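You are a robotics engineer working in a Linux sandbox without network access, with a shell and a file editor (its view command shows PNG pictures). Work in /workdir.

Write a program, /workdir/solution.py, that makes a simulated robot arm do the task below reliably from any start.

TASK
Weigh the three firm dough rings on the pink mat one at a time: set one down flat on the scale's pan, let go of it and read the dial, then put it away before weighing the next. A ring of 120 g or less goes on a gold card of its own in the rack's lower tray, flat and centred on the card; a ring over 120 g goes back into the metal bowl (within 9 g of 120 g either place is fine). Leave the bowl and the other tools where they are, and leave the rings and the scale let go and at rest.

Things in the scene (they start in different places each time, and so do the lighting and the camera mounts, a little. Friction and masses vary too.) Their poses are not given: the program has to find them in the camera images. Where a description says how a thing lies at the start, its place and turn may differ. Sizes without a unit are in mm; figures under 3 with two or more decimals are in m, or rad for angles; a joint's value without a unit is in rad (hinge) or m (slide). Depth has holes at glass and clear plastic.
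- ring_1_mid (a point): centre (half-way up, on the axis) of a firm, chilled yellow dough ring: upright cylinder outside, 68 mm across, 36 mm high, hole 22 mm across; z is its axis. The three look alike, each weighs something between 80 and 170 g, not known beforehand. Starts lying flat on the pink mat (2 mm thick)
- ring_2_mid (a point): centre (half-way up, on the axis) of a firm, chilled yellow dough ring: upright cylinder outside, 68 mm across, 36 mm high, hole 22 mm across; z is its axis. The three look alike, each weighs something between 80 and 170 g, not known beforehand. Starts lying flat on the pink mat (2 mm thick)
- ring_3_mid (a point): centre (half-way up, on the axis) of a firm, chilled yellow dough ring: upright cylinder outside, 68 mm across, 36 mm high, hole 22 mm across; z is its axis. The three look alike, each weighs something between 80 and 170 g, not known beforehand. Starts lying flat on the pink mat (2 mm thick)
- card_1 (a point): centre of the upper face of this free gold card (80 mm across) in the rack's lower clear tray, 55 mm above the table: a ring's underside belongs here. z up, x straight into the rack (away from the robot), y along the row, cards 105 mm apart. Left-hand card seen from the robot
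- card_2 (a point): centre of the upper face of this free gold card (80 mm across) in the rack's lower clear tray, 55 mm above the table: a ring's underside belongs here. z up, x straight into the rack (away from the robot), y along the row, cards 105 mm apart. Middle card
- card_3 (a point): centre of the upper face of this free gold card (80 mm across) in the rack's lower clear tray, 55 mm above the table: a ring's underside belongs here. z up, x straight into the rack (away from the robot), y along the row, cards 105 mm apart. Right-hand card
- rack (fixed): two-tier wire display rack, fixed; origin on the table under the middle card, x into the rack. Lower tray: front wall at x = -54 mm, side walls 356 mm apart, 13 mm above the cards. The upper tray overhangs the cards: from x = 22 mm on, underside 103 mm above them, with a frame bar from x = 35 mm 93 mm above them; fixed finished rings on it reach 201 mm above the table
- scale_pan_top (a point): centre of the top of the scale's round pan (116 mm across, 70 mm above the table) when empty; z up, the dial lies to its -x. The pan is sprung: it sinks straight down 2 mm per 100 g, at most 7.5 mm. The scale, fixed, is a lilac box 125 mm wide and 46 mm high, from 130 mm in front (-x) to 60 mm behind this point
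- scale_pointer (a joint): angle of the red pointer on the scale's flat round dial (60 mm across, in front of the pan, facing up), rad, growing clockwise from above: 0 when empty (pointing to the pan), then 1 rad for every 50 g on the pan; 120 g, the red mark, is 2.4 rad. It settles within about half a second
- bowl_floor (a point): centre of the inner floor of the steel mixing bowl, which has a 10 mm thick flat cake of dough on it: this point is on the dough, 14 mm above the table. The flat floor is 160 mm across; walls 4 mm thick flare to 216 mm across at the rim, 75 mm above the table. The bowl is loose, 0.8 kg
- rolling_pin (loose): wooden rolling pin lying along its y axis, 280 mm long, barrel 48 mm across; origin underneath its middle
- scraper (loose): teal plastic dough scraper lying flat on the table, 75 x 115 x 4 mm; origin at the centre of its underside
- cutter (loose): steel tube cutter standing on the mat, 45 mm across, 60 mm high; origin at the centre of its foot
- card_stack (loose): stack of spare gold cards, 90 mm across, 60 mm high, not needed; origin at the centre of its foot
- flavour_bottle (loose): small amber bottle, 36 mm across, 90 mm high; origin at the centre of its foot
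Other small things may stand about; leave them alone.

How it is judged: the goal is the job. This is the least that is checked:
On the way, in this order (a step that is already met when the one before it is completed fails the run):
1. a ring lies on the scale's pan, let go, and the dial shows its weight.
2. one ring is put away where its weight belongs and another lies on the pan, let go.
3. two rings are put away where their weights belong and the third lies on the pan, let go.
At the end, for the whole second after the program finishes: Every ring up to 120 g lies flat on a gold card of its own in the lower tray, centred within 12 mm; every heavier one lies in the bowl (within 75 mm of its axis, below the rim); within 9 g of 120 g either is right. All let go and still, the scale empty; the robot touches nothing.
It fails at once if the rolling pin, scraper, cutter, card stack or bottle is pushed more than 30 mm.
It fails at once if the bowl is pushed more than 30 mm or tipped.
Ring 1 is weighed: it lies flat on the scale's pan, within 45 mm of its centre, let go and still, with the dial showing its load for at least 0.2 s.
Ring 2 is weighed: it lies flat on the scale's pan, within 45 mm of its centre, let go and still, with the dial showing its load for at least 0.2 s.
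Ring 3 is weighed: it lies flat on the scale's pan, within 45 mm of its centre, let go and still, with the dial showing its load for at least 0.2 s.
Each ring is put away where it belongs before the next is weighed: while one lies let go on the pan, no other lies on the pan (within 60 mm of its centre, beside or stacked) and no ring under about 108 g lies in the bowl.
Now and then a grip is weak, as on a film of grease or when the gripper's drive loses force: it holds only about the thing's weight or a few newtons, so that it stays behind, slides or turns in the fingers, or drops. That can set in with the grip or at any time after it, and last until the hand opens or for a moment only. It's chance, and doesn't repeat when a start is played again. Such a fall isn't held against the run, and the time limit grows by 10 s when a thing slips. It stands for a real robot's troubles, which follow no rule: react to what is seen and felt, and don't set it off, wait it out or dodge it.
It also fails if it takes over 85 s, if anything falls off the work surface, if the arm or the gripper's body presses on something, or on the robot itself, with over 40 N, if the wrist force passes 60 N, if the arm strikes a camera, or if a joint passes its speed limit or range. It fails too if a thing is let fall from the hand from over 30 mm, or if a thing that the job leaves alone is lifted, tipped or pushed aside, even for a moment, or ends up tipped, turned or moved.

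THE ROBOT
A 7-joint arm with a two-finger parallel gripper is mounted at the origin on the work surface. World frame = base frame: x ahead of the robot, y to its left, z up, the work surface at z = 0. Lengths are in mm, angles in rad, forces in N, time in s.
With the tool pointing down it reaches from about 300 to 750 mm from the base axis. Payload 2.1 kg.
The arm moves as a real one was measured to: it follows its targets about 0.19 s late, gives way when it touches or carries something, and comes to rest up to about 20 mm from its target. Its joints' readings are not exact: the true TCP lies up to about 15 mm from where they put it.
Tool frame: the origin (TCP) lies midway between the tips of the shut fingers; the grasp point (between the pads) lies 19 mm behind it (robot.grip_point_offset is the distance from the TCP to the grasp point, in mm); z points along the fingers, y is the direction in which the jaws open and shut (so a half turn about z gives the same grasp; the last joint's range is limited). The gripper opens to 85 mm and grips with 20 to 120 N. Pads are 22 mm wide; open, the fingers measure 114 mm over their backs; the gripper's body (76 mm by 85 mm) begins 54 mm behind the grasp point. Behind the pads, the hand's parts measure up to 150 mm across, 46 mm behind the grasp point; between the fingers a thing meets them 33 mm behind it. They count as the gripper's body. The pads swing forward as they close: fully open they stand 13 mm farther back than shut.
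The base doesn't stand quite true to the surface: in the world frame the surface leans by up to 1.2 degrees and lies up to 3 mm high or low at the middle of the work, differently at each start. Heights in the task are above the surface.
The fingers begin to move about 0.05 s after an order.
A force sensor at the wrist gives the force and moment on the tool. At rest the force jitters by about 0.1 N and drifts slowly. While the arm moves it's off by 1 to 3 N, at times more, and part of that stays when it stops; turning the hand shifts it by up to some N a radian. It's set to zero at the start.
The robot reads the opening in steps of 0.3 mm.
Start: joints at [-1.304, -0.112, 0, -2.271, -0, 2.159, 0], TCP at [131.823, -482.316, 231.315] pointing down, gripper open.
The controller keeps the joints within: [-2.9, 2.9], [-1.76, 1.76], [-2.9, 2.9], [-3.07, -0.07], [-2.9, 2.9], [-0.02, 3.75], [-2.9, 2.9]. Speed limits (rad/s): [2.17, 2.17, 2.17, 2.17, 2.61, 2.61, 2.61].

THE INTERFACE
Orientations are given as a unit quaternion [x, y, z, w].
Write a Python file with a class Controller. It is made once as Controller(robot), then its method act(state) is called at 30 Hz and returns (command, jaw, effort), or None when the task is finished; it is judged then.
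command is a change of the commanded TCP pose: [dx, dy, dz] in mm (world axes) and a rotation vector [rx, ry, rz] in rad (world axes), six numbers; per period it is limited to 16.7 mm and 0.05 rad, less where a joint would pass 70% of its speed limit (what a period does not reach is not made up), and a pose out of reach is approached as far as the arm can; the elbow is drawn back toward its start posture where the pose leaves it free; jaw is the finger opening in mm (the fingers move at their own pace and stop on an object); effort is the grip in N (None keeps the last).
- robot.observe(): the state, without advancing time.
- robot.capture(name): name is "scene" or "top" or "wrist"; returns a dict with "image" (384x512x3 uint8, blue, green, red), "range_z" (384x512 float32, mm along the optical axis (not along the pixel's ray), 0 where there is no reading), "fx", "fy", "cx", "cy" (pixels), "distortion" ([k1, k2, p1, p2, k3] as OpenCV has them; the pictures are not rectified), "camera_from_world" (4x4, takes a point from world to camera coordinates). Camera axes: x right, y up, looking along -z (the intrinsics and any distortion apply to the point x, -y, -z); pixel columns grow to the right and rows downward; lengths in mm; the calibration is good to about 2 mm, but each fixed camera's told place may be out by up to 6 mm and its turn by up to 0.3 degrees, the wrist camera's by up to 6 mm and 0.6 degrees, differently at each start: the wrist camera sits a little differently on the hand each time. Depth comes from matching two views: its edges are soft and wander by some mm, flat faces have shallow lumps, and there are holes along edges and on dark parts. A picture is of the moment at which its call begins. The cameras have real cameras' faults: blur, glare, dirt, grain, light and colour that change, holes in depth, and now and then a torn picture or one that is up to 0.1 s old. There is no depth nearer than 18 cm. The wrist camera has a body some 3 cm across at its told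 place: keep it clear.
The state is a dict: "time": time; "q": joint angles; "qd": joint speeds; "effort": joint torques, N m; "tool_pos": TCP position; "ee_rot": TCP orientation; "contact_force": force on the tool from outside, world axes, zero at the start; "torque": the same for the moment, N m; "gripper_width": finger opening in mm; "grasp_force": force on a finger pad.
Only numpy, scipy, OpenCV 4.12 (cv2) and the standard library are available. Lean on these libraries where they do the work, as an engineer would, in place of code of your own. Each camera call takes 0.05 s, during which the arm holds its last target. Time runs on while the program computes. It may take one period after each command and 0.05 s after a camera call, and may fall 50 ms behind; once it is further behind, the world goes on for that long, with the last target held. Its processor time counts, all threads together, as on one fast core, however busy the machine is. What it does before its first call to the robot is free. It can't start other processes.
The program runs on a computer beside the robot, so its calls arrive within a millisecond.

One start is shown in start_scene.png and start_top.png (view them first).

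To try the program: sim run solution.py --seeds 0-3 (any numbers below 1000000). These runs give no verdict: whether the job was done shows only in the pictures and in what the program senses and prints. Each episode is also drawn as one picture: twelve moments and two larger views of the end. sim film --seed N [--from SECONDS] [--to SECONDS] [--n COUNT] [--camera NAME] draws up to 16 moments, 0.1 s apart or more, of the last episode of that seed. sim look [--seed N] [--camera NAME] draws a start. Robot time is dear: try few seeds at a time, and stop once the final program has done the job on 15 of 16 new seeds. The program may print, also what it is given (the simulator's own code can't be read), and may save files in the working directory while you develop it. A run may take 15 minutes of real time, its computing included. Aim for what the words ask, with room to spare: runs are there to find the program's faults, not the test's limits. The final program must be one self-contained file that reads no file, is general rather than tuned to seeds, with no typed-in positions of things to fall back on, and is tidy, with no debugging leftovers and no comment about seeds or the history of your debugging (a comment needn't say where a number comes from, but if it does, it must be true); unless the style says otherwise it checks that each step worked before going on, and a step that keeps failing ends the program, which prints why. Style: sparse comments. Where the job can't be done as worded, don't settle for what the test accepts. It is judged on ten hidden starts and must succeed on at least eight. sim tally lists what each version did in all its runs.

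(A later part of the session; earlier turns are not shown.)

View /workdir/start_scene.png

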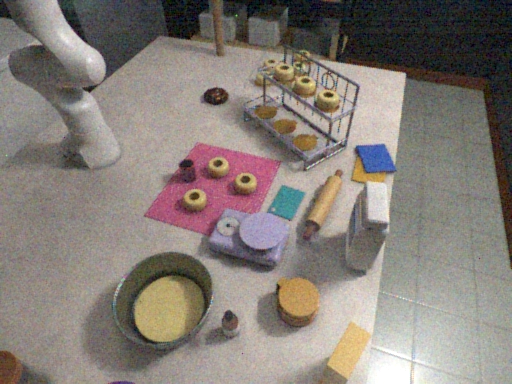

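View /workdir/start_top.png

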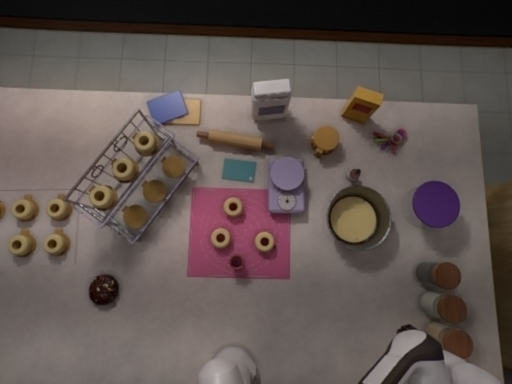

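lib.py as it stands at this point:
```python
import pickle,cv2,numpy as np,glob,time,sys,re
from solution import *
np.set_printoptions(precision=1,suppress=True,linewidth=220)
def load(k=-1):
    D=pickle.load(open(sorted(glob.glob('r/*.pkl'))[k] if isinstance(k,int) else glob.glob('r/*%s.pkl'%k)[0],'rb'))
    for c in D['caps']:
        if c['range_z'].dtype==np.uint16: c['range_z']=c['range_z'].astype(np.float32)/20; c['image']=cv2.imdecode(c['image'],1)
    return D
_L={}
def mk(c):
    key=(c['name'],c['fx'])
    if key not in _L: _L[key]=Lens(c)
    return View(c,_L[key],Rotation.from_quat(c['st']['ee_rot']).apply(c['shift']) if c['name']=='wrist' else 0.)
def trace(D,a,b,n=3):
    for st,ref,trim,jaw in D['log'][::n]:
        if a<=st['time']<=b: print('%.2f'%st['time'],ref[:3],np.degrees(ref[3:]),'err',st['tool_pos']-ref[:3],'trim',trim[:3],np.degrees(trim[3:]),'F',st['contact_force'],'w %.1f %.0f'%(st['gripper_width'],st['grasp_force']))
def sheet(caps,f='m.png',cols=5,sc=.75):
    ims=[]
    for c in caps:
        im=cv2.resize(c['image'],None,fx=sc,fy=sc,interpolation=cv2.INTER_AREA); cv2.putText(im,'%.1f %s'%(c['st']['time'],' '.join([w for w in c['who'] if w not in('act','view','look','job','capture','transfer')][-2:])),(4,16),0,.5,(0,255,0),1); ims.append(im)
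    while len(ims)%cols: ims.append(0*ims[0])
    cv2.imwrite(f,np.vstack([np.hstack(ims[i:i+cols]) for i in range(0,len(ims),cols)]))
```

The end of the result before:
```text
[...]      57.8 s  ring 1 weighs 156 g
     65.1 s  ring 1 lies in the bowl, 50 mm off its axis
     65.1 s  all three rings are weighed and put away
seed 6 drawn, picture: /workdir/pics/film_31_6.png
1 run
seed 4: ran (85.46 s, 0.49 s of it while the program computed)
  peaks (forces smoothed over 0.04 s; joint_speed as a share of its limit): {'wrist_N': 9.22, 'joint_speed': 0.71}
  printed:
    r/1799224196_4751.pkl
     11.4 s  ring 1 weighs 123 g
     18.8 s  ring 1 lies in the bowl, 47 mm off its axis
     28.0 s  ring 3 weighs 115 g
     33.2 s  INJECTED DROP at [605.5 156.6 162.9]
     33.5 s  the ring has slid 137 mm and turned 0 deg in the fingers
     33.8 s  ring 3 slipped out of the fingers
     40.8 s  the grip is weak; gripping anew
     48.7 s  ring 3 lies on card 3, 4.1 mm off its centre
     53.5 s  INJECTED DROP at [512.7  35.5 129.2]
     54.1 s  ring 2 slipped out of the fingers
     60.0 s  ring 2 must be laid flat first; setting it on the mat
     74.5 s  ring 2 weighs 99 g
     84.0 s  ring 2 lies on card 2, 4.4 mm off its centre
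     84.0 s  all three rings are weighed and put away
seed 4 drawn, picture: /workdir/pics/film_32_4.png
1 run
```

```bash
cd /workdir; python3 -c "
from lib import *
D=load('4748'); trace(D,9.3,11,3)
D=load('4751'); trace(D,39.8,42.6,2); trace(D,59.5,68,6); print([e for e in D['ev'] if 33<e[0]<72 and e[1]=='plan']); sheet([c for c in D['caps'] if 33<c['st']['time']<72],cols=5)
"; sim film --seed 4 --from 53.4 --to 69 --n 16 --camera scene
```

View /workdir/m.png

```text
9.30 [341.6 128.1 154.9] [ 97.4 -58.1] err [-15.1  -7.2  12.6] trim [-0.1  3.5  2.9] [ 0.  -0.4 -0.1] F [ 0.2 -1.3 -0.1] w 65.4 67
9.40 [341.7 127.  152.3] [ 97.4 -63.5] err [-13.9  -7.8  12.6] trim [-0.1  3.6  2.9] [-0.  -0.4 -0.1] F [ 0.1 -1.4 -1.1] w 65.4 67
9.50 [341.8 126.1 150.3] [ 97.4 -67.6] err [-12.6  -6.9  10.8] trim [0.  3.7 2.8] [-0.  -0.4 -0.1] F [-1.1 -1.4 -1.5] w 65.4 67
9.60 [341.9 125.5 144.5] [ 97.4 -70.3] err [-11.8  -5.   11.3] trim [0.2 3.8 2.8] [-0.1 -0.4 -0.1] F [-1.2 -1.1 -0.5] w 65.4 67
9.70 [341.9 125.3 127.5] [ 97.4 -71.6] err [-10.7  -3.5  22.2] trim [0.4 3.9 2.8] [-0.1 -0.4 -0.1] F [-1.3 -1.3 -1.1] w 65.4 67
9.80 [341.9 125.3 103.1] [ 97.4 -71.6] err [-7.6 -1.6 37.3] trim [0.7 3.9 2.8] [-0.2 -0.5 -0.1] F [-0.6 -1.4  1.1] w 65.4 67
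9.90 [341.9 125.3  77.5] [ 97.4 -71.6] err [-3.6  0.6 47.4] trim [1.  3.9 2.8] [-0.4 -0.5 -0.2] F [-0.9  0.9  0.1] w 65.4 67
10.00 [341.9 125.3  57.5] [ 97.4 -71.6] err [-0.8  0.6 48.5] trim [1.1 3.9 2.8] [-0.7 -0.6 -0.1] F [-1.  -1.4 -0.6] w 65.4 67
10.10 [341.9 125.5 144.5] [ 97.4 -70.3] err [  0.2  -0.3 -61.6] trim [1.2 3.9 2.8] [-0.8 -0.7 -0.1] F [-22.6   4.4  52.3] w 65.1 67
10.20 [341.9 125.5 144.5] [ 97.4 -70.3] err [ -1.8   9.8 -72. ] trim [1.2 3.9 2.8] [-0.8 -0.7 -0.1] F [-4.3  3.2  7.6] w 65.1 69
10.30 [341.9 125.5 144.5] [ 97.4 -70.3] err [ -2.5  11.4 -71.7] trim [1.2 3.9 2.8] [-0.8 -0.7 -0.1] F [-1.8 -1.1 -3.9] w 65.1 69
10.40 [341.9 125.5 144.5] [ 97.4 -70.3] err [  0.7   8.  -54.1] trim [1.2 3.9 2.8] [-0.8 -0.7 -0.1] F [-2.6 -1.8 -4.1] w 65.1 69
10.50 [341.9 125.5 144.5] [ 97.4 -70.3] err [  6.5   7.6 -29. ] trim [1.2 3.9 2.8] [-0.8 -0.7 -0.1] F [-0.4  0.1  0.6] w 65.1 69
10.60 [341.9 125.5 144.5] [ 97.4 -70.3] err [  9.6   8.1 -11. ] trim [1.2 3.9 2.8] [-0.8 -0.7 -0.1] F [ 0.1 -1.9  1.1] w 65.1 69
10.70 [341.9 125.5 144.5] [ 97.4 -70.3] err [ 8.8  7.2 -2. ] trim [1.2 3.9 2.8] [-0.8 -0.7 -0.1] F [ 0.2 -2.4  0.4] w 65.1 69
10.80 [341.8 126.3 144.8] [ 97.4 -70.3] err [ 6.4  4.9 -0. ] trim [0.7 3.5 2.8] [-0.8 -0.6 -0.1] F [-1.  -1.7 -0.8] w 65.1 69
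10.90 [340.4 136.6 148.5] [ 97.4 -70.3] err [ 5.5 -7.1 -4.1] trim [-0.2  2.6  2.8] [-0.9 -0.4 -0.1] F [-0.7 -1.8 -0.5] w 65.1 69
11.00 [337.8 157.1 155.9] [ 97.4 -70.3] err [  6.3 -27.5 -11.6] trim [-0.8  2.2  2.9] [-0.9 -0.3 -0.1] F [-0.5 -2.  -0.3] w 65.1 69
39.85 [544.1  59.7  18.5] [-23.5  25. ] err [-6.3  3.3 26.3] trim [ 1.1  8.4 -0.6] [ 0.7 -2.7 -2.2] F [0.3 0.4 0.9] w 85.0 0
39.92 [545.   59.4  16.4] [-23.5  25. ] err [-4.5  2.2 21.3] trim [ 0.8  8.6 -1. ] [ 0.7 -2.6 -2.2] F [ 0.  -0.5  0.2] w 85.0 0
39.98 [545.   59.3  16.4] [-23.5  25. ] err [-2.8  0.9 14. ] trim [ 0.5  8.7 -1.3] [ 0.7 -2.6 -2.2] F [1.1 0.1 0.3] w 85.0 0
40.05 [545.   59.3  16.4] [-23.5  25. ] err [-2.1 -0.1  7.2] trim [ 0.4  8.8 -1.6] [ 0.7 -2.6 -2.2] F [ 0.4  0.5 -0.6] w 85.0 0
40.12 [545.   59.3  16.4] [-23.5  25. ] err [-2.3 -0.6  2.1] trim [ 0.6  8.9 -1.7] [ 0.7 -2.6 -2.2] F [ 0.2 -0.4 -0.8] w 85.0 0
40.18 [545.   59.3  16.4] [-23.5  25. ] err [-2.6 -0.5 -1. ] trim [ 0.9  9.  -1.7] [ 0.7 -2.6 -2.2] F [ 0.  -0.2 -0.9] w 85.0 0
40.25 [545.   59.3  16.4] [-23.5  25. ] err [-2.6 -0.1 -2.2] trim [ 1.3  9.1 -1.4] [ 0.7 -2.7 -2.2] F [ 0.6  0.  -0.5] w 85.0 0
40.32 [545.   59.3  16.4] [-23.5  25. ] err [-2.2  0.4 -2.1] trim [ 1.4  9.  -1.3] [ 0.7 -2.7 -2.2] F [ 0.2 -0.5  0.3] w 85.0 0
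40.38 [545.   59.3  16.4] [-23.5  25. ] err [-1.4  0.9 -1.6] trim [ 1.4  9.  -1.3] [ 0.7 -2.7 -2.2] F [ 0.5 -0.1  0.3] w 83.5 0
40.45 [545.   59.3  16.4] [-23.5  25. ] err [-0.7  1.2 -1.2] trim [ 1.4  9.  -1.3] [ 0.7 -2.7 -2.2] F [ 0.4 -0.1  0.2] w 75.0 0
40.52 [545.   59.3  16.4] [-23.5  25. ] err [-0.3  1.2 -0.9] trim [ 1.4  9.  -1.3] [ 0.7 -2.7 -2.2] F [-0.3 -0.6  0.9] w 68.9 0
40.58 [545.   59.3  16.4] [-23.5  25. ] err [ 0.3  1.3 -0.4] trim [ 1.4  9.  -1.3] [ 0.7 -2.7 -2.2] F [-1.6 -0.2  5.8] w 65.7 64
40.65 [545.   59.3  16.4] [-23.5  25. ] err [ 0.8  1.3 -0.1] trim [ 1.4  9.  -1.3] [ 0.7 -2.7 -2.2] F [ 0.4 -0.1 -1.1] w 65.7 66
40.72 [545.   59.3  16.4] [-23.5  25. ] err [ 0.8  1.2 -0.2] trim [ 1.4  9.  -1.3] [ 0.7 -2.7 -2.2] F [ 0.8 -0.5 -0.8] w 65.1 75
40.78 [543.8  59.8  19.1] [-23.5  25. ] err [ 1.9  0.7 -3. ] trim [ 1.3  8.9 -1.2] [ 0.7 -2.7 -2.2] F [ 0.1 -0.4 -0.5] w 65.7 33
40.85 [545.   59.3  16.4] [-23.5  25. ] err [ 0.7  1.2 -0.4] trim [ 1.3  8.9 -1.2] [ 0.7 -2.7 -2.2] F [ 0.4 -0.4 -0.4] w 66.0 5
40.92 [545.   59.3  16.4] [-23.5  25. ] err [ 0.6  1.3 -0.4] trim [ 1.3  8.9 -1.2] [ 0.7 -2.7 -2.2] F [ 0.3 -0.5 -0.2] w 66.3 3
40.98 [545.   59.3  16.4] [-23.5  25. ] err [ 0.7  1.3 -0.4] trim [ 1.3  8.9 -1.2] [ 0.7 -2.7 -2.2] F [ 0.4 -0.1 -0.1] w 66.3 3
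41.05 [545.   59.3  16.4] [-23.5  25. ] err [ 0.7  1.3 -0.4] trim [ 1.3  8.9 -1.2] [ 0.7 -2.7 -2.2] F [ 0.4 -0.1 -0.2] w 66.3 3
41.12 [545.   59.3  16.4] [-23.5  25. ] err [ 0.7  1.3 -0.3] trim [ 1.3  8.9 -1.2] [ 0.7 -2.7 -2.2] F [ 0.3 -0.2 -0.4] w 66.3 3
41.18 [545.   59.3  16.4] [-23.5  25. ] err [ 0.7  1.3 -0.3] trim [ 1.3  8.9 -1.2] [ 0.7 -2.7 -2.2] F [ 0.3 -0.2 -0.2] w 66.3 3
41.25 [545.   59.3  16.4] [-23.5  25. ] err [ 0.7  1.2 -0.3] trim [ 1.3  8.9 -1.2] [ 0.7 -2.7 -2.2] F [ 0.4 -0.2 -0.2] w 66.3 3
41.32 [545.   59.3  16.4] [-23.5  25. ] err [ 0.7  1.2 -0.3] trim [ 1.3  8.9 -1.2] [ 0.7 -2.7 -2.2] F [ 0.4 -0.2 -0.3] w 66.3 3
41.38 [545.   59.3  16.4] [-23.5  25. ] err [ 0.7  1.2 -0.3] trim [ 1.3  8.9 -1.2] [ 0.7 -2.7 -2.2] F [ 0.3 -0.2 -0.3] w 66.3 3
41.45 [545.   59.3  16.4] [-23.5  25. ] err [ 0.8  1.2 -0.3] trim [ 1.3  8.9 -1.2] [ 0.7 -2.7 -2.2] F [ 0.3 -0.2 -0.2] w 66.3 3
41.52 [545.   59.3  16.4] [-23.5  25. ] err [ 0.8  1.2 -0.3] trim [ 1.3  8.9 -1.2] [ 0.7 -2.7 -2.2] F [ 0.5 -0.3  0.1] w 71.8 0
41.58 [545.   59.3  16.4] [-23.5  25. ] err [ 0.8  1.1 -0.2] trim [ 1.3  8.9 -1.2] [ 0.7 -2.7 -2.2] F [ 0.3 -0.2  0. ] w 80.6 0
41.65 [545.   59.3  16.4] [-23.5  25. ] err [ 0.8  1.  -0.2] trim [ 1.3  8.9 -1.2] [ 0.7 -2.7 -2.2] F [ 0.4 -0.1  0.2] w 85.0 0
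41.72 [545.   59.3  16.4] [-23.5  25. ] err [ 0.8  1.  -0.2] trim [ 1.3  8.9 -1.2] [ 0.7 -2.7 -2.2] F [ 0.4 -0.2 -0. ] w 79.4 0
41.78 [545.   59.3  16.4] [-23.5  25. ] err [ 0.8  0.9 -0.2] trim [ 1.3  8.9 -1.2] [ 0.7 -2.7 -2.2] F [ 0.5 -0.3 -0.1] w 71.2 0
41.85 [545.   59.3  16.4] [-23.5  25. ] err [ 0.8  0.9 -0.2] trim [ 1.3  8.9 -1.2] [ 0.7 -2.7 -2.2] F [ 0.4 -0.2 -0.1] w 66.9 0
41.92 [545.   59.3  16.4] [-23.5  25. ] err [1.5 1.1 0.6] trim [ 1.3  8.9 -1.2] [ 0.7 -2.7 -2.2] F [ 1.  -0.2  0.1] w 65.1 66
41.98 [545.   59.3  16.4] [-23.5  25. ] err [1.3 1.  0.3] trim [ 1.3  8.9 -1.2] [ 0.7 -2.7 -2.2] F [0.2 0.  1.7] w 65.1 67
42.05 [544.7  59.5  17.1] [-23.5  25. ] err [ 1.7  0.9 -0.5] trim [ 1.2  8.8 -1.2] [ 0.7 -2.7 -2.2] F [ 0.4 -0.2  0.6] w 65.1 66
42.12 [542.4  60.5  22.5] [-23.5  25. ] err [ 4.  -0.1 -5.9] trim [ 1.1  8.7 -1.3] [ 0.7 -2.6 -2.2] F [ 0.4 -0.3  0.4] w 65.1 66
42.18 [538.   62.4  32.8] [-23.5  25. ] err [  8.4  -2.  -16.2] trim [ 0.9  8.5 -1.3] [ 0.7 -2.6 -2.2] F [ 0.4 -0.6  0.1] w 65.1 66
42.25 [532.   65.   46.7] [-23.5  25. ] err [ 14.   -4.3 -30. ] trim [ 0.7  8.4 -1.3] [ 0.7 -2.6 -2.2] F [ 1.4 -0.8 -1.4] w 65.1 66
42.32 [525.1  68.   62.9] [-23.5  25. ] err [ 18.3  -6.4 -44.6] trim [ 0.7  8.2 -1.3] [ 0.7 -2.6 -2.2] F [ 1.5 -0.2 -2.2] w 65.1 66
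42.38 [518.   71.   79.4] [-23.5  25. ] err [ 20.3  -7.4 -56.4] trim [ 0.9  8.  -1.1] [ 0.7 -2.6 -2.2] F [-0.8  0.  -2.8] w 65.1 66
42.45 [511.7  73.9  94.5] [-23.4  25. ] err [ 21.   -6.2 -61.8] trim [ 1.2  7.7 -0.9] [ 0.6 -2.6 -2.2] F [ 0.3  0.1 -3.1] w 65.1 66
42.52 [507.5  76.8 106.9] [-22.8  25. ] err [ 20.1  -4.5 -59.9] trim [ 1.4  7.3 -0.7] [ 0.5 -2.6 -2.2] F [ 1.6  0.2 -3. ] w 65.1 66
42.58 [506.3  79.8 115.5] [-21.5  25. ] err [ 17.   -3.3 -50.9] trim [ 1.4  6.9 -0.5] [ 0.5 -2.6 -2.2] F [ 0.2 -1.4 -1.1] w 65.1 66
59.67 [638.5  68.9  27.3] [ 4.1 25. ] err [-1.   0.2  1.7] trim [3.2 5.3 2.9] [ 1.3 -2.9 -2.4] F [1.1 0.2 0.1] w 79.4 0
59.87 [638.5  68.9  27.3] [ 4.1 25. ] err [0.7 0.5 3.1] trim [3.2 5.3 2.9] [ 1.3 -2.9 -2.4] F [ 0.7 -0.3 -0.4] w 66.9 67
60.07 [634.5  64.4  29.2] [ 4.1 25. ] err [4.7 5.  1.2] trim [3.1 5.2 2.3] [ 1.2 -2.8 -2.3] F [ 0.7 -0.3 -0.2] w 66.9 67
60.27 [619.1  49.9  41.5] [ 4.1 25. ] err [ 18.   16.6 -11.1] trim [2.7 5.  1.3] [ 1.2 -2.8 -2.2] F [1.7 0.8 0.3] w 66.9 67
60.47 [600.1  48.5  82.4] [ 4.1 25. ] err [ 25.3   3.1 -44.9] trim [1.9 4.6 0.6] [ 1.1 -2.7 -2.1] F [ 0.3 -0.8 -1.4] w 66.9 68
60.67 [576.6  47.9 127.6] [ 4.2 24.4] err [ 28.3  -1.1 -57.4] trim [1.8 5.1 0.7] [ 1.  -2.5 -2.1] F [ 0.1  0.7 -1.3] w 66.9 68
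60.87 [547.2  55.7 138.4] [ 5.9 18.1] err [ 34.4  -6.5 -17.2] trim [1.9 5.1 0.8] [ 1.  -2.4 -2. ] F [ 3.1 -1.2 -0.9] w 66.9 68
61.07 [508.   69.2 136.8] [8.6 7.8] err [ 39.1 -14.5   5.4] trim [1.8 5.  0.8] [ 0.9 -2.4 -2. ] F [ 0.2  1.5 -0.3] w 66.3 67
61.27 [466.1  83.5 135.1] [11.5 -3.1] err [ 34.3 -20.8   2.3] trim [1.9 5.1 0.7] [ 0.9 -2.4 -2. ] F [ 3.3  2.  -2.8] w 66.3 67
61.47 [420.   99.3 133.1] [ 14.7 -15.2] err [ 34.5 -23.1   1.2] trim [1.9 5.3 0.7] [ 0.9 -2.4 -2. ] F [ 1.  -1.2 -2.3] w 66.3 67
61.67 [375.2 114.7 131.3] [ 17.8 -27. ] err [ 30.5 -23.    6.6] trim [2.  5.4 0.7] [ 0.9 -2.4 -2. ] F [ 2.3 -2.1  1.2] w 66.3 67
61.87 [350.  123.4 130.2] [ 19.5 -33.6] err [ 13.3 -15.2   9. ] trim [2.1 5.6 0.5] [ 0.9 -2.3 -2. ] F [ 1.9 -0.2 -1.3] w 66.3 67
62.07 [346.9 124.4 130.1] [ 19.7 -34.4] err [-3.3 -3.6  3.5] trim [2.2 5.9 0.3] [ 0.8 -2.2 -2. ] F [ 0.4  1.1 -2.1] w 66.3 67
62.27 [346.9 124.4 130.1] [ 19.7 -34.4] err [-2.8  2.1 -2.4] trim [3.  5.8 0.5] [ 0.1 -1.9 -1.9] F [ 0.8 -0.6 -1.5] w 66.3 67
62.52 [346.6 124.3 123.4] [ 19.7 -34.4] err [-0.1  2.2  4.9] trim [3.5 4.8 1.5] [-0.8 -1.7 -1.8] F [ 1.4 -0.2 -1.3] w 66.3 67
62.72 [344.7 123.7  84.7] [ 19.7 -34.4] err [ 3.2  2.6 41.1] trim [3.3 4.1 1.6] [-1.4 -1.6 -1.8] F [1.3 0.2 0.2] w 66.3 67
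62.92 [341.1 122.4  57.9] [ 19.7 -34.4] err [ 8.2  3.9 39.7] trim [2.6 3.5 1.5] [-1.7 -1.6 -1.7] F [ 1.7 -0.2 -0.8] w 66.3 67
63.12 [335.6 120.4  49.3] [ 19.7 -34.4] err [ 7.6  3.7 14.1] trim [2.  3.  1.3] [-1.8 -1.8 -1.7] F [ 2.2 -0.4 -1.8] w 66.3 67
63.32 [335.6 120.4  49.3] [ 19.7 -34.4] err [-0.3  0.5  1.2] trim [1.9 2.7 0.9] [-1.9 -2.3 -1.6] F [ 0.4 -0.8 -1.4] w 66.3 67
63.52 [335.6 120.4  40.4] [ 19.7 -34.4] err [0.9 1.1 9. ] trim [1.8 2.4 0.8] [-2.  -2.7 -1.5] F [ 1.1 -0.3 -0.5] w 66.3 67
63.72 [335.6 120.4  33.6] [ 19.7 -34.4] err [ 2.8  1.4 12.1] trim [0.9 1.8 0.8] [-2.1 -2.9 -1.5] F [ 1.5 -0.2 -0.8] w 66.3 67
63.92 [335.6 120.4  28.4] [ 19.7 -34.4] err [ 0.4  0.2 11.1] trim [0.3 1.6 0.8] [-2.1 -2.9 -1.5] F [ 1.2 -0.2 -0.3] w 66.3 67
64.12 [335.6 120.4  23.2] [ 19.7 -34.4] err [-0.9 -0.4 10.9] trim [0.5 1.7 0.8] [-2.1 -2.9 -1.5] F [ 0.9  0.4 -1.4] w 66.3 67
64.32 [335.6 120.4  18. ] [ 19.7 -34.4] err [-1.  -0.6 11.4] trim [0.9 1.9 0.8] [-2.2 -2.9 -1.4] F [2.6 0.8 4.7] w 66.3 67
64.52 [335.6 120.4  21. ] [ 19.7 -34.4] err [-1.2 -0.8  8.1] trim [0.9 1.9 0.8] [-2.2 -2.9 -1.4] F [ 1.4 -0.2 -0.2] w 76.5 0
64.72 [344.6 123.6  34.9] [ 19.7 -34.4] err [-10.1  -4.4  -5.8] trim [ 1.4  2.3 -1.6] [-2.1 -2.9 -1.5] F [ 1.4 -0.1 -0. ] w 85.0 0
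64.92 [360.8 129.4  62.5] [ 19.7 -33.3] err [-16.7  -7.1 -28.3] trim [ 2.   2.8 -2.6] [-2.1 -2.8 -1.5] F [ 1.6  0.  -1.4] w 85.0 0
65.12 [359.8 129.1  80.2] [ 19.7 -24.4] err [  5.9   0.6 -27.4] trim [ 1.4  2.9 -2.2] [-2.1 -2.7 -1.5] F [ 2.5  0.7 -0.2] w 85.0 0
65.32 [356.9 128.1 101.9] [ 19.7 -12.4] err [ 18.5   5.  -29.5] trim [ 1.   2.8 -2.1] [-2.1 -2.7 -1.5] F [ 2.1  0.5 -0.6] w 85.0 0
65.52 [354.5 127.2 120.2] [19.7 -2.2] err [ 20.5   6.4 -23.1] trim [ 0.7  2.7 -2.1] [-2.  -2.7 -1.5] F [ 1.7 -0.5 -1.7] w 85.0 0
65.72 [354.  127.  124.2] [19.7  0. ] err [11.4  3.3 -4. ] trim [ 0.3  2.6 -2.2] [-2.  -2.7 -1.5] F [0.1 0.6 0.9] w 85.0 0
65.92 [354.  127.  124.2] [19.7  0. ] err [ 0.5 -1.2  3.2] trim [-0.2  2.6 -2.6] [-1.6 -2.9 -1.6] F [ 0.3 -0.3  0.4] w 85.0 0
66.12 [354.  127.  124.2] [19.7  0. ] err [-1.7 -2.8  1.5] trim [ 0.3  3.5 -3.5] [-1.  -3.1 -1.8] F [ 1.1 -0.1 -0. ] w 85.0 0
66.37 [353.4 124.7 100.1] [19.4  0. ] err [ 0.4 -1.1 24.2] trim [ 0.7  4.8 -3.8] [-0.4 -3.1 -1.9] F [1.4 0.4 0.6] w 85.0 0
66.57 [352.4 121.   61.2] [18.9  0. ] err [ 4.9  2.5 46.4] trim [ 0.1  5.6 -4. ] [-0.1 -2.9 -2. ] F [0.8 1.  1.9] w 85.0 0
66.77 [352.2 120.3  54.6] [18.9  0. ] err [ 0.4  0.1 14.8] trim [-0.5  5.9 -4.2] [ 0.1 -2.6 -2.1] F [ 1.2  1.3 -0.9] w 85.0 0
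66.97 [352.2 120.3  54.6] [18.9  0. ] err [-5.3 -2.7 -3.5] trim [ 0.9  6.7 -4.1] [ 0.3 -2.6 -2.2] F [ 1.2 -0.6 -0.9] w 85.0 0
67.17 [352.2 120.3  54.2] [18.9  0. ] err [-4.3 -2.6 -3.3] trim [ 2.8  7.8 -2.5] [ 0.5 -2.7 -2.2] F [ 1.  -0.4  0.1] w 85.0 0
67.37 [352.2 120.3  38.5] [18.9  0. ] err [-3.2 -2.1 12.8] trim [ 4.3  8.8 -1.4] [ 0.7 -2.7 -2.2] F [ 1.  -0.3 -0. ] w 85.0 0
67.57 [352.2 120.3  17. ] [18.9  0. ] err [ 0.1 -0.1 28.4] trim [ 4.8  9.1 -1.5] [ 0.8 -2.5 -2.2] F [0.3 0.3 0.5] w 85.0 0
67.77 [352.2 120.3  12.6] [18.9  0. ] err [-1.3  0.3 13.2] trim [ 4.8  9.  -2.1] [ 0.8 -2.3 -2.1] F [ 1.1 -0.8 -0.5] w 85.0 0
67.97 [352.2 120.3  12.6] [18.9  0. ] err [-4.1 -0.6  1.2] trim [ 6.1  9.1 -3. ] [ 0.7 -2.3 -2.1] F [ 1.1 -0.1 -0.8] w 85.0 0
[(36.9833, 'plan', (array([547.6,  54.5,  16.1,  -0.4,   0.4]), np.float64(0.4363323129985824), np.float64(23.05848431477914))), (38.2667, 'plan', (array([545. ,  59.3,  16.4,  -0.4,   0.4]), np.float64(0.4363323129985824), np.float64(21.265503225748926))), (48.6667, 'plan', (array([421. ,  98. ,   9.8,   0.4,   0. ]), 0.0, np.float64(26.63411934321365))), (50.0, 'plan', (array([423.2, 107.6,  12.1,   0.2,   0. ]), 0.0, np.float64(28.583979297308517))), (56.5833, 'plan', (array([638.5,  69.2,  27.3,   0.1,   0.4]), np.float64(-1.1553681969845364), np.float64(2.4827227139001136))), (56.875, 'plan', (array([638.5,  68.9,  27.3,   0.1,   0.4]), np.float64(-1.1508743156459067), np.float64(1.6667562488539531))), (65.6833, 'plan', (array([339.3, 121.4,  23.3,   0.3,   0. ]), 0.0, np.float64(56.52133365377703))), (66.15, 'plan', (array([352.2, 120.3,  12.6,   0.3,   0. ]), 0.0, np.float64(44.60996773236336)))]
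picture: /workdir/pics/part_2_4.png
```

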